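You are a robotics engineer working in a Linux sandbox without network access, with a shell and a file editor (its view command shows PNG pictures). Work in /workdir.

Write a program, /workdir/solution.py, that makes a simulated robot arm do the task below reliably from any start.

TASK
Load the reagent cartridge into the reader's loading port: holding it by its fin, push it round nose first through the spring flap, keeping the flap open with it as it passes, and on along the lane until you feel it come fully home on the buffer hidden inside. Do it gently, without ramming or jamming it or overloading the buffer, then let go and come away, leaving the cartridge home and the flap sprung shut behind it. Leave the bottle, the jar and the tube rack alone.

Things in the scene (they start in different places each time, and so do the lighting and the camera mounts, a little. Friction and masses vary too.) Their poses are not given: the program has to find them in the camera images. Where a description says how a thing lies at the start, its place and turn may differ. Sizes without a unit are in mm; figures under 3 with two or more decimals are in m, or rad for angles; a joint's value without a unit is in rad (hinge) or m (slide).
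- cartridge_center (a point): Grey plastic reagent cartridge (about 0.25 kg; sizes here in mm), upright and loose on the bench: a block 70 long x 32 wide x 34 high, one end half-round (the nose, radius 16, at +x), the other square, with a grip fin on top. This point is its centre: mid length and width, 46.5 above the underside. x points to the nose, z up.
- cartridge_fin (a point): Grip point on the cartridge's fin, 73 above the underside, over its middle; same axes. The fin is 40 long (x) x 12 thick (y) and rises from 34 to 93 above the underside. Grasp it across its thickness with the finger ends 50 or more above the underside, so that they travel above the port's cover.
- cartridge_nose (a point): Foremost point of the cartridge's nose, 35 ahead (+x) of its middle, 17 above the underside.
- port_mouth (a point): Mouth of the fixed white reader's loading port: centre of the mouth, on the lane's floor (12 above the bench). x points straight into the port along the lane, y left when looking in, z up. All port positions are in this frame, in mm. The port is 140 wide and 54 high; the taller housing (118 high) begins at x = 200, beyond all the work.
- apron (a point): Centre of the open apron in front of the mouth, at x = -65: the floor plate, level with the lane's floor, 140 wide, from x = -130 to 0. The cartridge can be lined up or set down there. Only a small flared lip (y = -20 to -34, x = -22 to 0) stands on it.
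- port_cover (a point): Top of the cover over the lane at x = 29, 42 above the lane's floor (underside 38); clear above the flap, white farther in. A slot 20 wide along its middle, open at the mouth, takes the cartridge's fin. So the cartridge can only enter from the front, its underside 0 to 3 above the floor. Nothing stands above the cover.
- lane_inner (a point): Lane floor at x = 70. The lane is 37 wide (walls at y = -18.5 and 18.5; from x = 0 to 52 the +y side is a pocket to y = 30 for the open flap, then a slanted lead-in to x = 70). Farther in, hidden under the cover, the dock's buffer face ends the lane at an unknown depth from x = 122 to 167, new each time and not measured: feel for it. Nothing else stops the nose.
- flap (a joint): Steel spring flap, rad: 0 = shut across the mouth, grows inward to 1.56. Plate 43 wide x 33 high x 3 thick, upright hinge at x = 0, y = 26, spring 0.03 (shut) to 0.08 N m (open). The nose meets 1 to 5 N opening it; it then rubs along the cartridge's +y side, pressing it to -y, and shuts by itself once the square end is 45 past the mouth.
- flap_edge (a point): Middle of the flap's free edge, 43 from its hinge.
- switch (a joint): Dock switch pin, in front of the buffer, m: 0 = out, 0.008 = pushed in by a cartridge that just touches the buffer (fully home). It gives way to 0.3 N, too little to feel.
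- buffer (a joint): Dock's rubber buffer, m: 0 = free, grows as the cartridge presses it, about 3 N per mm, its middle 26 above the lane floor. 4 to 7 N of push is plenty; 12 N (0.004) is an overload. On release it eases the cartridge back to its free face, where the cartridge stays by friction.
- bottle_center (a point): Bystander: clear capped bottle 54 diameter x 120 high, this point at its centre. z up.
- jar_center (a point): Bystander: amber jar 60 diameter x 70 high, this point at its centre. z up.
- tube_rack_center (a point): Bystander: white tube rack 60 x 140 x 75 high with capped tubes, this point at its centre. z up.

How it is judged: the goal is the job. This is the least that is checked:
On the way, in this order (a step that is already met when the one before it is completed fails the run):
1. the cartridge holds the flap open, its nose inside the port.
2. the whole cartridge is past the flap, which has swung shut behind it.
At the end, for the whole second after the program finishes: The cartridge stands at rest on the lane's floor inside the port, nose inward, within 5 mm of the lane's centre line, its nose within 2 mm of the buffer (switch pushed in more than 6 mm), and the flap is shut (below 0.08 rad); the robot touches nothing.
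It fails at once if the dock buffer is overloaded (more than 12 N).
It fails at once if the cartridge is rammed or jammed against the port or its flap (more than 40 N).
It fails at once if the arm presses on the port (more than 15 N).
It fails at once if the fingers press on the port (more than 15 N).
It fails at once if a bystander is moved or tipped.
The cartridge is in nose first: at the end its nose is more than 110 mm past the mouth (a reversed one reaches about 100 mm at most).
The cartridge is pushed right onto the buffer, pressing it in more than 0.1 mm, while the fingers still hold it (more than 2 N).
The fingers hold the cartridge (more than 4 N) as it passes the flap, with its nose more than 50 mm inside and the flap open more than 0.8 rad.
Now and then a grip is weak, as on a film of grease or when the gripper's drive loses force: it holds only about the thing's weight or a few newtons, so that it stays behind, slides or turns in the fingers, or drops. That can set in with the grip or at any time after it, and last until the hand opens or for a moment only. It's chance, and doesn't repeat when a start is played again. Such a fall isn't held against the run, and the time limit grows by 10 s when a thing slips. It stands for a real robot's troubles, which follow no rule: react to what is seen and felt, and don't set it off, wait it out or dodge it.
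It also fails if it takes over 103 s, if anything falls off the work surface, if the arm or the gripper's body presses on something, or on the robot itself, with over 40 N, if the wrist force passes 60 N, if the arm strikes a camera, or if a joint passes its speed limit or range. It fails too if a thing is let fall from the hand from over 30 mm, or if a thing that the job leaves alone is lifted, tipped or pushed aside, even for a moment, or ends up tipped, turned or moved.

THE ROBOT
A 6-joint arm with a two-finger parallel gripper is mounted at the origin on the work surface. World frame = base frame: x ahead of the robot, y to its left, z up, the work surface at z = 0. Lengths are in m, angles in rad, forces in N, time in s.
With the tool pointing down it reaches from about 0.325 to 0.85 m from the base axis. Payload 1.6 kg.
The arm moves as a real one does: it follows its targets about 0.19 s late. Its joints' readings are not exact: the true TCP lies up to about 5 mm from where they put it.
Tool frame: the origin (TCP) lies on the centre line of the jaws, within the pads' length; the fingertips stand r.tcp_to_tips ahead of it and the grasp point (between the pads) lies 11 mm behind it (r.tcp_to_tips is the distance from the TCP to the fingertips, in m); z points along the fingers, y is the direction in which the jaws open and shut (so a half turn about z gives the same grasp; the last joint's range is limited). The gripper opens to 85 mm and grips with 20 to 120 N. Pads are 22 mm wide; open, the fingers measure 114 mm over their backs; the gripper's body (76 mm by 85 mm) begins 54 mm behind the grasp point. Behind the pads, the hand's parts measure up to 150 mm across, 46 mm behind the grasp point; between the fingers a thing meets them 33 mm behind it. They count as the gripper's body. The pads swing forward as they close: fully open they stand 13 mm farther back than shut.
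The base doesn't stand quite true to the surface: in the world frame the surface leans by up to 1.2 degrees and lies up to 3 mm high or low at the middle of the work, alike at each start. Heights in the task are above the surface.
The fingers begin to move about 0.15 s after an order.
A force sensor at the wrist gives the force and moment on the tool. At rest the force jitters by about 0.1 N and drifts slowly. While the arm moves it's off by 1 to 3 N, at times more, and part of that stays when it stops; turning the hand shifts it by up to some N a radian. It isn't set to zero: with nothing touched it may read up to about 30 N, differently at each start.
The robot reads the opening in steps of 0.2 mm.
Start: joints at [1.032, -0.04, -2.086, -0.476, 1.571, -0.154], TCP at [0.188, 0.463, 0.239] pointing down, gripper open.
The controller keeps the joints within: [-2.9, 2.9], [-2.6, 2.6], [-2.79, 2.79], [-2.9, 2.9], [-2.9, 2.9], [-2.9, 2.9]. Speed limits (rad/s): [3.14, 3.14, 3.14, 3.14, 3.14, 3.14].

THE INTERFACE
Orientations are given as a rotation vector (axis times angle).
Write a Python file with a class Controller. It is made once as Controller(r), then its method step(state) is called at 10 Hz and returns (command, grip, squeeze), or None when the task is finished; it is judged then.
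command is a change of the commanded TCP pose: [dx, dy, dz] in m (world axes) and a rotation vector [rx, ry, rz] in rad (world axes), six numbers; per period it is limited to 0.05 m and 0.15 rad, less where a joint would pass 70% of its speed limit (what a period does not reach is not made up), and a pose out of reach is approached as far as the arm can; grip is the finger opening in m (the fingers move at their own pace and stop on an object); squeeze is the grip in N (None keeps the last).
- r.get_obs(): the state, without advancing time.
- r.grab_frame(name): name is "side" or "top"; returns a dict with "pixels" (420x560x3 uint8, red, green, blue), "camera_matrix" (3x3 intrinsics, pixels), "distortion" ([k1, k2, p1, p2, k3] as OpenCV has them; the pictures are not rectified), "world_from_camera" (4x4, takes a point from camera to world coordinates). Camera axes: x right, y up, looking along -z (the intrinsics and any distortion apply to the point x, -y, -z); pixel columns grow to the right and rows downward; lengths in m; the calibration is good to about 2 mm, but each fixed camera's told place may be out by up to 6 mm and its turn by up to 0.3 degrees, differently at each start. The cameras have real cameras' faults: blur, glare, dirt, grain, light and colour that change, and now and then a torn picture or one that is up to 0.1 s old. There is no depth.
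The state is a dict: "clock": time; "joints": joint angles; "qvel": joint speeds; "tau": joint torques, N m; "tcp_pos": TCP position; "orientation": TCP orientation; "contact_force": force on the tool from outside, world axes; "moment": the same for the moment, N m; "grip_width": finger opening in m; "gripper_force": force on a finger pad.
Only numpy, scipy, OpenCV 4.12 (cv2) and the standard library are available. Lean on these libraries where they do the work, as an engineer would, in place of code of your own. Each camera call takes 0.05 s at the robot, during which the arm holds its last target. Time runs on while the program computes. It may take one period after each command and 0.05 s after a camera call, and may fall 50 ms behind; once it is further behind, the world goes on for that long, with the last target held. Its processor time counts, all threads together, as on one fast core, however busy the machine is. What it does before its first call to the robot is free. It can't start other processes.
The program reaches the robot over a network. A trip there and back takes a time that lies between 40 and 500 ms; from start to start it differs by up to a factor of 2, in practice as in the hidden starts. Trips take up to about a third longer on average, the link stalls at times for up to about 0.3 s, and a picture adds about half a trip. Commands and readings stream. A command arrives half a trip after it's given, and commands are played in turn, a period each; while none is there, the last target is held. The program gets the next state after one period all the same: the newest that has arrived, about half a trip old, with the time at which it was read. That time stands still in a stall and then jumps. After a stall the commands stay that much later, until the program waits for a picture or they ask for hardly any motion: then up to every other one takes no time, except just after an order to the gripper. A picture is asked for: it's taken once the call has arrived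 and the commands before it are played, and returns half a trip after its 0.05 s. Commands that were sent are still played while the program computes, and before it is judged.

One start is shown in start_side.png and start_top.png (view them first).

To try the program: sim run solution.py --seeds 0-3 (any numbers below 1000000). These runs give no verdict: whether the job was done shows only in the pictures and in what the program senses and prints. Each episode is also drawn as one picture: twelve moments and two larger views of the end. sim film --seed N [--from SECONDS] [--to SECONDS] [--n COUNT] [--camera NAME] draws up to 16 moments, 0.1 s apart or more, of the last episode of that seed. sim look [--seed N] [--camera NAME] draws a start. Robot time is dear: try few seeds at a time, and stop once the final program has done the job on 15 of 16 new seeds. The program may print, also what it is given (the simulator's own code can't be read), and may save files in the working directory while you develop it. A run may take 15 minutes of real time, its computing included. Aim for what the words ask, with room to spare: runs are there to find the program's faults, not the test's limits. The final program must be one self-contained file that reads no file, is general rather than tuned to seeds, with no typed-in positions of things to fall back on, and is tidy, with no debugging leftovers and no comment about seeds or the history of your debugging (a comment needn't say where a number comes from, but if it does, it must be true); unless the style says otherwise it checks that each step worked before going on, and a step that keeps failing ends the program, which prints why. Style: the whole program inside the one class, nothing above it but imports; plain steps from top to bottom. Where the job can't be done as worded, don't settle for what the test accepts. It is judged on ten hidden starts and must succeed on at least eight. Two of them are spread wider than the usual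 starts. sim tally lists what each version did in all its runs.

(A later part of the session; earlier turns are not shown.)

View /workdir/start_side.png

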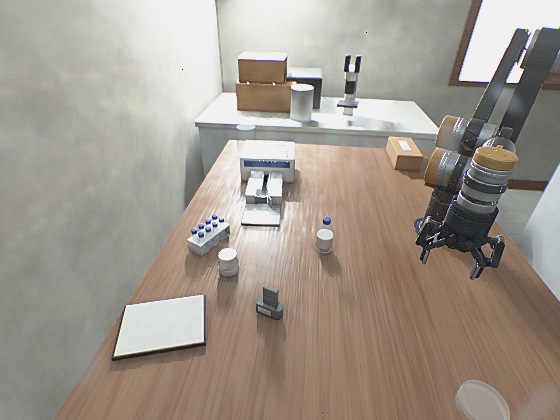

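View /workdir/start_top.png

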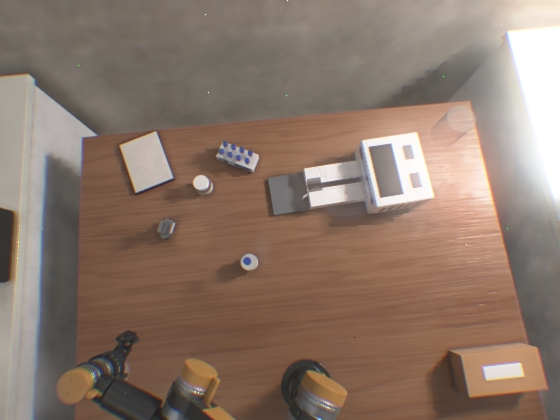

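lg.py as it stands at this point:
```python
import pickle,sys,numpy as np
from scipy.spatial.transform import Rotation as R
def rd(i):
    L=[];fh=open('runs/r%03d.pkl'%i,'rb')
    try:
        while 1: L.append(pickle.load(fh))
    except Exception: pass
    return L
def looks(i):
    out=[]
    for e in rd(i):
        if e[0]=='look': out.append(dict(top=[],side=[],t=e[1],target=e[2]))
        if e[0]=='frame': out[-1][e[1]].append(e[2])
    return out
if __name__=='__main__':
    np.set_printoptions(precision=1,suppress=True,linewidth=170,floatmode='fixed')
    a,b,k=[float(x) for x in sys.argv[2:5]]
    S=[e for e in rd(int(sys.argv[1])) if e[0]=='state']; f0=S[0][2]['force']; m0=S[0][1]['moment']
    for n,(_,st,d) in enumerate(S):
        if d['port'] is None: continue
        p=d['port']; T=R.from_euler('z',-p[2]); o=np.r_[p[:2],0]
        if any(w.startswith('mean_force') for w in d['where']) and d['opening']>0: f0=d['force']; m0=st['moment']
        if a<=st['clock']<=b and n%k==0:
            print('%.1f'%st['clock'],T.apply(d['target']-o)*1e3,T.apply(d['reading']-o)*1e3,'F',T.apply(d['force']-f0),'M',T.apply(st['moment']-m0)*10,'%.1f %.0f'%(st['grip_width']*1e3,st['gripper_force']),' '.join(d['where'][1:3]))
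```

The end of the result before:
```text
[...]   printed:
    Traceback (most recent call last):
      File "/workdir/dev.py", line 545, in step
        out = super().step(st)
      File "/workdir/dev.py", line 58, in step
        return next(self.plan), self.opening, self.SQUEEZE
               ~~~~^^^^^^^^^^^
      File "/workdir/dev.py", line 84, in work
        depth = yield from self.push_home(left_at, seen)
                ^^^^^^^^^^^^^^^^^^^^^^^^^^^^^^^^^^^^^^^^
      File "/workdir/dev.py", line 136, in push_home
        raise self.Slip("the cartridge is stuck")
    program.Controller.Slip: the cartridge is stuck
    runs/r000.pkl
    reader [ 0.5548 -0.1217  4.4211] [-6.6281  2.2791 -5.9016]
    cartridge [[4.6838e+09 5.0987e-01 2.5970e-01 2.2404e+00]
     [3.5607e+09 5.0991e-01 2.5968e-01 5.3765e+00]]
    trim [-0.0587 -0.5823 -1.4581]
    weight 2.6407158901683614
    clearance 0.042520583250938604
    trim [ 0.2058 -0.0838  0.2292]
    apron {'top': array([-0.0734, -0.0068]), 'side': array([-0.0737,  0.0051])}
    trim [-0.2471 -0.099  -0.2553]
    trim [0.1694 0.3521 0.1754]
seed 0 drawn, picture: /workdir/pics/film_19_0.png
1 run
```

```bash
cd /workdir; python3 lg.py 0 9 50 3; cat > vw.py <<'E'
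from lg import *; import cv2
L=looks(int(sys.argv[1])); rows=[]
for l in L[1:]:
    a=np.median([f['pixels'] for f in l['top']],0).astype(np.uint8); b=np.median([f['pixels'] for f in l['side']],0).astype(np.uint8)
    rows.append(np.hstack([cv2.resize(a[160:290,230:390],None,fx=6,fy=6,interpolation=cv2.INTER_CUBIC),cv2.resize(b[130:260,220:380],None,fx=6,fy=6,interpolation=cv2.INTER_CUBIC)]))
cv2.imwrite('v.png',np.vstack(rows)[...,::-1])
E
python3 vw.py 0
```

View /workdir/v.png

View /workdir/pics/film_19_0.png

```text
9.2 [-352.6 -149.8   67.4] [-353.2 -149.5  108.7] F [ 1.7  1.2 -0.2] M [-0.9 -0.6  0.6] 44.0 0 pick_up:93 grip_fin:185
9.4 [-352.6 -149.8   66.0] [-353.3 -149.7   99.0] F [1.4 1.1 0.3] M [-1.0 -0.6  0.6] 44.0 0 pick_up:93 grip_fin:186
9.8 [-352.6 -149.8   66.0] [-353.1 -149.9   80.0] F [ 1.3  0.8 -0.0] M [-1.1 -0.8  0.7] 44.0 0 pick_up:93 grip_fin:186
10.1 [-352.6 -149.8   66.0] [-353.1 -150.0   69.2] F [ 1.1  1.1 -0.2] M [-0.9 -0.6  0.7] 44.0 0 pick_up:93 grip_fin:186
10.4 [-352.6 -149.8   66.0] [-353.1 -149.9   67.5] F [1.4 1.2 0.2] M [-1.0 -0.6  0.7] 44.0 0 pick_up:93 grip_fin:186
10.7 [-352.6 -149.8   66.0] [-353.1 -150.0   67.4] F [0.0 0.0 0.0] M [0.0 0.0 0.0] 44.0 0 pick_up:93 grip_fin:187
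11.0 [-352.6 -149.8   66.0] [-353.1 -150.0   67.4] F [-0.1  0.2 -0.1] M [ 0.1  0.1 -0.0] 44.0 0 pick_up:93 grip_fin:190
11.3 [-352.6 -149.8   66.0] [-352.9 -149.9   66.7] F [ 0.2 -0.0 -0.2] M [ 0.0 -0.0  0.0] 44.0 0 pick_up:93 grip_fin:190
11.6 [-352.6 -149.8   66.0] [-352.5 -149.9   66.0] F [ 0.0 -0.2 -0.2] M [ 0.0  0.0 -0.0] 44.0 0 pick_up:93 grip_fin:190
11.9 [-352.6 -149.8   67.0] [-353.1 -150.7   65.5] F [ 0.4 -0.4 -2.7] M [-1.5 -1.2 -0.0] 11.5 37 pick_up:94 move:244
12.2 [-352.6 -149.8   75.7] [-352.4 -150.1   65.5] F [ 0.2 -0.2 -1.9] M [-0.3 -0.2  0.1] 11.5 37 pick_up:94 move:244
12.5 [-352.6 -149.8   81.5] [-352.4 -150.1   65.5] F [ 0.1  0.0 -2.2] M [-0.4 -0.5  0.1] 11.5 37 pick_up:94 move:244
12.8 [-352.6 -149.8   81.5] [-351.9 -150.8   66.1] F [-0.5 -0.0 -2.9] M [ 0.1 -0.1  0.0] 11.5 37 pick_up:95 pause:248
13.1 [-352.6 -149.8   81.5] [-352.4 -149.9   76.4] F [-0.3  0.0 -2.7] M [ 0.1 -0.1  0.1] 11.5 37 pick_up:95 pause:248
13.4 [-352.6 -149.8   81.5] [-352.4 -149.8   81.0] F [ 0.1 -0.2 -2.7] M [ 0.1 -0.0 -0.0] 11.5 37 pick_up:96 mean_force:269
13.7 [-360.2 -145.9   81.5] [-352.3 -149.8   81.4] F [ 0.1 -0.3 -2.7] M [-0.0 -0.1  0.0] 11.5 37 carry_to_apron:113
14.0 [-387.8 -151.3   81.5] [-352.4 -149.7   81.4] F [ 0.0 -0.1 -2.6] M [ 0.1 -0.1  0.0] 11.5 37 carry_to_apron:113
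14.3 [-390.8 -183.4   81.5] [-352.8 -149.7   81.7] F [ 0.2 -0.3 -2.8] M [-0.1 -0.3 -0.0] 11.5 37 carry_to_apron:113
14.6 [-380.9 -216.2   81.5] [-364.7 -144.8   82.4] F [ 0.1  0.0 -2.6] M [ 0.2 -0.4 -0.0] 11.5 37 carry_to_apron:113
14.9 [-368.8 -247.9   81.5] [-387.9 -154.4   82.1] F [ 0.3  0.1 -2.8] M [0.3 0.4 0.0] 11.5 37 carry_to_apron:113
15.2 [-340.0 -265.9   81.5] [-390.4 -190.0   80.6] F [-0.1  0.0 -3.0] M [-0.1  0.2  0.1] 11.5 37 carry_to_apron:113
15.5 [-309.7 -281.8   81.5] [-379.9 -221.4   80.8] F [ 0.5 -0.6 -2.6] M [-0.1  0.1  0.1] 11.5 37 carry_to_apron:113
15.8 [-276.6 -279.4   81.5] [-365.7 -251.1   80.9] F [ 0.4 -0.1 -2.5] M [-0.0  0.1  0.0] 11.5 37 carry_to_apron:113
16.1 [-243.9 -269.5   81.5] [-337.0 -270.0   81.1] F [ 0.1  0.2 -2.5] M [-0.1  0.1  0.1] 11.5 37 carry_to_apron:113
16.4 [-212.0 -257.9   81.5] [-310.0 -281.5   81.2] F [ 1.1 -0.7 -2.9] M [-0.3 -0.0  0.1] 11.5 37 carry_to_apron:113
16.7 [-193.4 -229.5   81.5] [-272.2 -277.5   81.4] F [-0.1 -0.6 -2.5] M [-0.2  0.2  0.2] 11.5 37 carry_to_apron:113
17.0 [-177.2 -199.4   81.5] [-239.0 -267.3   81.5] F [ 0.6 -0.4 -2.6] M [-0.2  0.2  0.2] 11.5 37 carry_to_apron:113
17.3 [-161.1 -169.2   81.5] [-211.1 -254.5   81.5] F [ 0.1 -0.4 -2.6] M [0.1 0.4 0.3] 11.5 37 carry_to_apron:113
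17.6 [-150.1 -136.9   81.5] [-191.5 -225.6   81.8] F [ 0.3 -0.7 -3.4] M [-0.4  0.2  0.2] 11.5 37 carry_to_apron:113
17.9 [-138.0 -114.3   81.5] [-174.9 -194.7   81.5] F [ 0.0 -0.8 -2.9] M [-0.3  0.2  0.2] 11.5 37 carry_to_apron:113
18.2 [-136.1 -110.8   81.5] [-161.2 -166.6   81.4] F [ 1.4 -0.9 -3.2] M [-0.5  0.2  0.1] 11.5 37 carry_to_apron:113
18.5 [-134.2 -107.3   81.5] [-147.8 -132.7   81.5] F [ 0.5 -0.9 -2.8] M [-0.2  0.3  0.2] 11.5 37 carry_to_apron:113
18.8 [-132.2 -103.4   81.5] [-137.9 -114.1   81.4] F [ 0.1 -0.8 -2.6] M [-0.1  0.3  0.2] 11.5 37 carry_to_apron:113
19.1 [-130.1  -99.6   81.5] [-135.9 -110.4   81.4] F [ 0.8 -0.8 -2.5] M [-0.4  0.4  0.2] 11.5 37 carry_to_apron:113
19.4 [-128.0  -95.7   81.5] [-134.0 -106.9   81.4] F [ 0.5 -0.9 -2.7] M [-0.5  0.4  0.3] 11.5 37 carry_to_apron:113
19.7 [-126.0  -91.8   81.5] [-132.1 -103.3   81.4] F [ 0.6 -0.9 -2.8] M [-0.4  0.5  0.2] 11.5 37 carry_to_apron:113
20.0 [-123.9  -88.0   81.5] [-129.8  -99.1   81.4] F [ 0.5 -0.8 -2.7] M [-0.4  0.5  0.3] 11.5 37 carry_to_apron:113
20.3 [-121.8  -84.1   81.5] [-127.7  -95.1   81.4] F [ 0.3 -1.0 -2.8] M [-0.4  0.4  0.2] 11.5 37 carry_to_apron:113
20.6 [-119.8  -80.3   81.5] [-125.7  -91.4   81.4] F [ 0.6 -0.5 -2.7] M [-0.5  0.4  0.2] 11.5 37 carry_to_apron:113
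20.9 [-117.7  -76.4   81.5] [-123.5  -87.3   81.4] F [ 0.6 -1.2 -2.9] M [-0.4  0.4  0.1] 11.5 37 carry_to_apron:113
21.2 [-115.8  -72.9   81.5] [-121.8  -84.2   81.4] F [ 0.6 -0.7 -2.7] M [-0.5  0.4  0.2] 11.5 37 carry_to_apron:113
21.5 [-114.5  -70.4   81.5] [-119.4  -79.7   81.4] F [ 0.4 -1.1 -2.9] M [-0.4  0.4  0.2] 11.5 37 carry_to_apron:113
21.8 [-107.5  -57.3   81.5] [-117.7  -76.5   81.4] F [ 0.3 -0.9 -2.5] M [-0.5  0.4  0.2] 11.5 37 carry_to_apron:113
22.1 [-98.1 -39.8  81.5] [-115.7  -72.8   81.4] F [ 0.6 -0.9 -2.3] M [-0.4  0.4  0.3] 11.5 37 carry_to_apron:113
22.4 [-88.7 -22.4  81.5] [-113.3  -68.3   81.4] F [ 0.5 -1.1 -2.7] M [-0.6  0.6  0.2] 11.5 37 carry_to_apron:113
22.7 [-78.0  -5.8  81.5] [-105.7  -54.0   81.4] F [ 0.7 -0.8 -2.5] M [-0.3  0.4  0.2] 11.5 37 carry_to_apron:113
23.0 [-70.0  -0.0  81.5] [-97.6 -39.1  81.4] F [ 0.5 -1.3 -2.9] M [-0.4  0.4  0.2] 11.5 37 carry_to_apron:113
23.3 [-70.0  -0.0  80.7] [-86.9 -19.2  81.4] F [ 0.4 -0.8 -2.7] M [-0.4  0.5  0.2] 11.5 37 carry_to_apron:115 move:244
23.6 [-70.0  -0.0  80.5] [-76.6  -5.3  81.4] F [ 0.4 -0.4 -2.6] M [-0.3  0.4  0.2] 11.5 37 carry_to_apron:116 settle:252
23.9 [-70.0  -0.0  80.5] [-70.4  -0.4  81.3] F [ 0.7 -0.5 -2.6] M [-0.4  0.4  0.2] 11.5 37 carry_to_apron:116 settle:252
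24.1 [-70.0  -0.0  80.5] [-70.1  -0.3  80.7] F [ 0.6 -0.8 -2.9] M [-0.4  0.4  0.2] 11.5 37 carry_to_apron:116 settle:255
24.5 [-70.0  -0.0  80.5] [-70.0  -0.1  80.3] F [ 0.6 -0.9 -2.5] M [-0.5  0.5  0.2] 11.5 37 debug:541
26.6 [-70.0  -0.0  80.5] [-69.9   0.2  80.6] F [ 0.1 -0.9 -2.8] M [-0.5  0.5  0.2] 11.5 37 let_go:207 pause:248
26.9 [-70.0  -0.0  80.5] [-69.9   0.3  80.6] F [ 0.5 -1.1 -2.6] M [-0.5  0.4  0.2] 11.5 37 let_go:207 pause:248
27.2 [-70.0  -0.0  86.0] [-69.9   0.8  81.1] F [ 0.6 -0.8 -0.2] M [-0.4  0.6  0.2] 31.0 0 let_go:210 move:244
27.5 [-70.0  -0.0 135.2] [-69.9   0.8  81.1] F [ 0.7 -0.9 -0.4] M [-0.4  0.5  0.2] 44.0 0 let_go:210 move:244
27.8 [-70.0  -0.0 168.0] [-69.9   0.8  81.2] F [ 0.4 -0.9 -0.3] M [-0.4  0.5  0.3] 44.0 0 let_go:210 move:244
28.1 [-27.3  -1.1 168.0] [-69.7   0.4  96.6] F [ 0.6 -0.8 -0.1] M [-0.4  0.6  0.2] 44.0 0 let_go:212 move:244
28.4 [ 58.1  -3.4 168.0] [-69.3   1.4 145.4] F [ 0.4 -1.1 -0.0] M [-0.4  0.5  0.2] 44.0 0 let_go:212 move:244
28.4 [143.5  -5.6 168.0] [-69.2   1.4 154.0] F [ 0.9 -1.6  1.0] M [-0.4  0.4  0.3] 44.0 0 let_go:212 move:244
29.0 [186.2  -6.7 168.0] [ -9.8  -0.7 168.2] F [ 0.9 -1.0  0.3] M [-0.4 -0.0  0.1] 44.0 0 let_go:212 move:244
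32.8 [143.5  -5.6 168.0] [186.2  -6.6 168.1] F [ 0.5 -1.0  0.1] M [-0.4  0.8  0.2] 44.0 0 push_home:122 grip_fin:183
33.0 [ 58.1  -3.4 168.0] [186.2  -6.6 168.1] F [ 0.6 -1.2  0.0] M [-0.4  0.9  0.2] 44.0 0 push_home:122 grip_fin:183
33.4 [-27.3  -1.1 168.0] [177.9  -6.0 167.5] F [ 1.9 -1.1  0.2] M [-0.4  0.4  0.1] 44.0 0 push_home:122 grip_fin:183
33.7 [-70.0  -0.0 168.0] [121.6  -4.1 167.8] F [ 0.9 -0.3  0.5] M [-0.4  0.6  0.2] 44.0 0 push_home:122 grip_fin:183
34.0 [-70.0  -0.0 134.7] [ 35.6  -2.1 168.1] F [ 0.7 -1.1  0.9] M [-0.4  0.7  0.2] 44.0 0 push_home:122 grip_fin:184
34.3 [-70.0  -0.0 116.3] [-40.1  -1.0 168.6] F [ 1.1 -1.0 -0.2] M [-0.4  0.9  0.2] 44.0 0 push_home:122 grip_fin:185
34.5 [-70.0  -0.0 101.3] [-68.7   0.4 163.9] F [ 0.2 -1.0  0.7] M [-0.4  0.7  0.2] 44.0 0 push_home:122 grip_fin:185
34.9 [-70.0  -0.0  83.0] [-68.7   1.1 129.1] F [ 0.2 -1.0 -0.3] M [-0.2  0.5  0.2] 44.0 0 push_home:122 grip_fin:185
35.2 [-70.0  -0.0  78.0] [-69.5   0.7 114.5] F [ 0.9 -0.3 -0.0] M [-0.4  0.5  0.2] 44.0 0 push_home:122 grip_fin:186
35.5 [-70.0  -0.0  78.0] [-70.0   0.3  97.7] F [ 0.9 -1.0  0.1] M [-0.5  0.5  0.1] 44.0 0 push_home:122 grip_fin:186
35.8 [-70.0  -0.0  78.0] [-70.1   0.1  81.7] F [ 0.3 -0.5 -0.3] M [-0.3  0.5  0.1] 44.0 0 push_home:122 grip_fin:186
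36.1 [-70.0  -0.0  78.0] [-70.2   0.2  78.4] F [ 0.6 -0.8  0.0] M [-0.3  0.5  0.2] 44.0 0 push_home:122 grip_fin:186
36.4 [-70.0  -0.0  78.0] [-70.2   0.2  78.2] F [0.0 0.0 0.0] M [0.0 0.0 0.0] 44.0 0 push_home:122 grip_fin:187
36.6 [-70.0  -0.0  78.0] [-70.2   0.2  78.2] F [ 0.2  0.2 -0.2] M [ 0.0 -0.1  0.0] 44.0 0 push_home:122 grip_fin:190
37.0 [-70.0  -0.0  78.0] [-70.1   0.2  78.1] F [-0.1  0.2  0.2] M [ 0.1 -0.1  0.1] 44.0 0 push_home:122 grip_fin:190
37.2 [-70.0  -0.0  78.0] [-70.0   0.2  78.1] F [ 0.2 -0.2 -0.1] M [ 0.1 -0.1 -0.0] 44.0 0 push_home:122 grip_fin:190
37.5 [-70.0  -0.0  78.0] [-69.8   0.1  78.0] F [ 0.2  0.2 -0.2] M [ 0.0 -0.0 -0.0] 18.1 0 push_home:122 grip_fin:190
37.8 [-70.0  -0.0  79.0] [-69.8   0.1  78.1] F [0.1 0.7 1.9] M [0.8 0.0 0.0] 11.5 35 push_home:124 move:244
38.2 [-69.5   0.1  79.5] [-69.8   0.1  78.0] F [0.2 1.4 2.9] M [2.4 0.2 0.0] 11.5 36 push_home:125 move:244
38.5 [-64.7   0.5  79.5] [-69.8   0.1  78.0] F [0.0 2.1 5.1] M [4.1 0.3 0.1] 11.5 36 push_home:125 move:244
38.7 [-61.5   0.8  79.5] [-69.8  -0.2  78.0] F [-0.0  2.5  4.8] M [ 5.6  0.4 -0.0] 11.5 36 push_home:125 move:244
39.0 [-61.5   0.8  79.5] [-69.6  -0.7  78.0] F [-0.6  0.8 -0.1] M [ 1.5  0.9 -0.0] 11.5 35 push_home:126 settle:252
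39.4 [-61.5   0.8  79.5] [-62.0   0.2  78.5] F [-0.3 -0.2 -2.6] M [0.2 0.0 0.1] 11.5 35 push_home:126 settle:252
39.7 [-61.5   0.8  79.5] [-61.0   0.7  79.2] F [ 0.1 -0.0 -2.6] M [ 0.1 -0.0  0.0] 11.5 35 push_home:126 settle:255
40.0 [-60.1   0.8  79.5] [-61.2   0.8  79.4] F [-0.0 -0.1 -2.7] M [ 0.0 -0.1 -0.1] 11.5 35 push_home:138
40.3 [-55.9   0.8  79.5] [-61.2   0.8  79.4] F [ 0.1 -0.2 -2.7] M [0.0 0.0 0.1] 11.5 35 push_home:138
40.5 [-51.7   0.8  79.5] [-61.3   0.8  79.4] F [ 0.1  0.1 -2.7] M [ 0.0 -0.1  0.1] 11.5 35 push_home:138
40.9 [-47.5   0.8  79.5] [-59.5   0.8  79.6] F [-0.0 -0.1 -2.5] M [-0.0 -0.0  0.0] 11.5 35 push_home:138
41.2 [-43.3   0.8  79.5] [-55.2   0.9  79.6] F [-0.0 -0.1 -2.9] M [ 0.1 -0.1  0.1] 11.5 35 push_home:138
41.4 [-41.2   0.8  79.5] [-51.3   0.9  79.6] F [-0.1  0.0 -2.9] M [ 0.1 -0.0  0.0] 11.5 35 push_home:138
41.8 [-39.1   0.8  79.5] [-47.1   0.9  79.6] F [-0.3 -0.1 -2.7] M [ 0.0 -0.1  0.1] 11.5 35 push_home:138
42.0 [-37.0   0.8  79.5] [-43.5   0.9  79.6] F [ 0.1  0.2 -2.9] M [ 0.0 -0.1  0.1] 11.5 35 push_home:138
42.3 [-34.9   0.8  79.5] [-41.4   0.9  79.6] F [ 0.2  0.2 -2.9] M [ 0.2 -0.1 -0.0] 11.5 35 push_home:138
42.7 [-32.8   0.8  79.5] [-38.9   0.9  79.6] F [ 0.2  0.2 -2.6] M [ 0.0 -0.1  0.0] 11.5 35 push_home:138
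43.0 [-30.7   0.8  79.5] [-36.9   0.9  79.6] F [-0.0  0.1 -2.7] M [-0.1 -0.1  0.0] 11.5 35 push_home:138
43.3 [-28.6   0.8  79.5] [-34.7   0.9  79.6] F [ 0.1 -0.1 -2.7] M [-0.0 -0.1  0.0] 11.5 35 push_home:138
43.6 [-26.5   0.8  79.5] [-32.7   0.9  79.6] F [-0.2  0.0 -2.6] M [-0.0 -0.1  0.0] 11.5 35 push_home:138
43.8 [-24.4   0.8  79.5] [-31.5   0.9  79.6] F [-0.5 -0.2 -2.6] M [0.1 0.9 0.0] 11.5 35 push_home:138
44.1 [-22.3   0.8  79.5] [-30.0   0.7  79.6] F [-1.9 -0.5 -2.2] M [-0.9  3.5 -0.1] 11.5 35 push_home:138
44.5 [-20.2   0.8  79.5] [-26.9   0.9  79.6] F [-2.3 -0.1 -2.8] M [0.1 5.3 0.3] 11.5 35 push_home:138
44.8 [-18.1   0.8  79.5] [-24.6   0.8  79.5] F [-2.9 -0.4 -2.6] M [-0.8  6.8  0.1] 11.5 35 push_home:138
45.0 [-16.0   0.8  79.5] [-22.6   0.8  79.5] F [-3.2 -0.7 -2.6] M [-1.9  7.9  0.0] 11.5 35 push_home:138
45.4 [-13.9   0.8  79.5] [-20.5   0.7  79.4] F [-3.6 -1.5 -2.6] M [-3.6  9.0 -0.1] 11.5 35 push_home:138
45.7 [-11.8   0.8  79.5] [-18.7   0.7  79.4] F [-7.2 -2.5 -2.6] M [-5.0 16.1  0.1] 11.5 35 push_home:138
```

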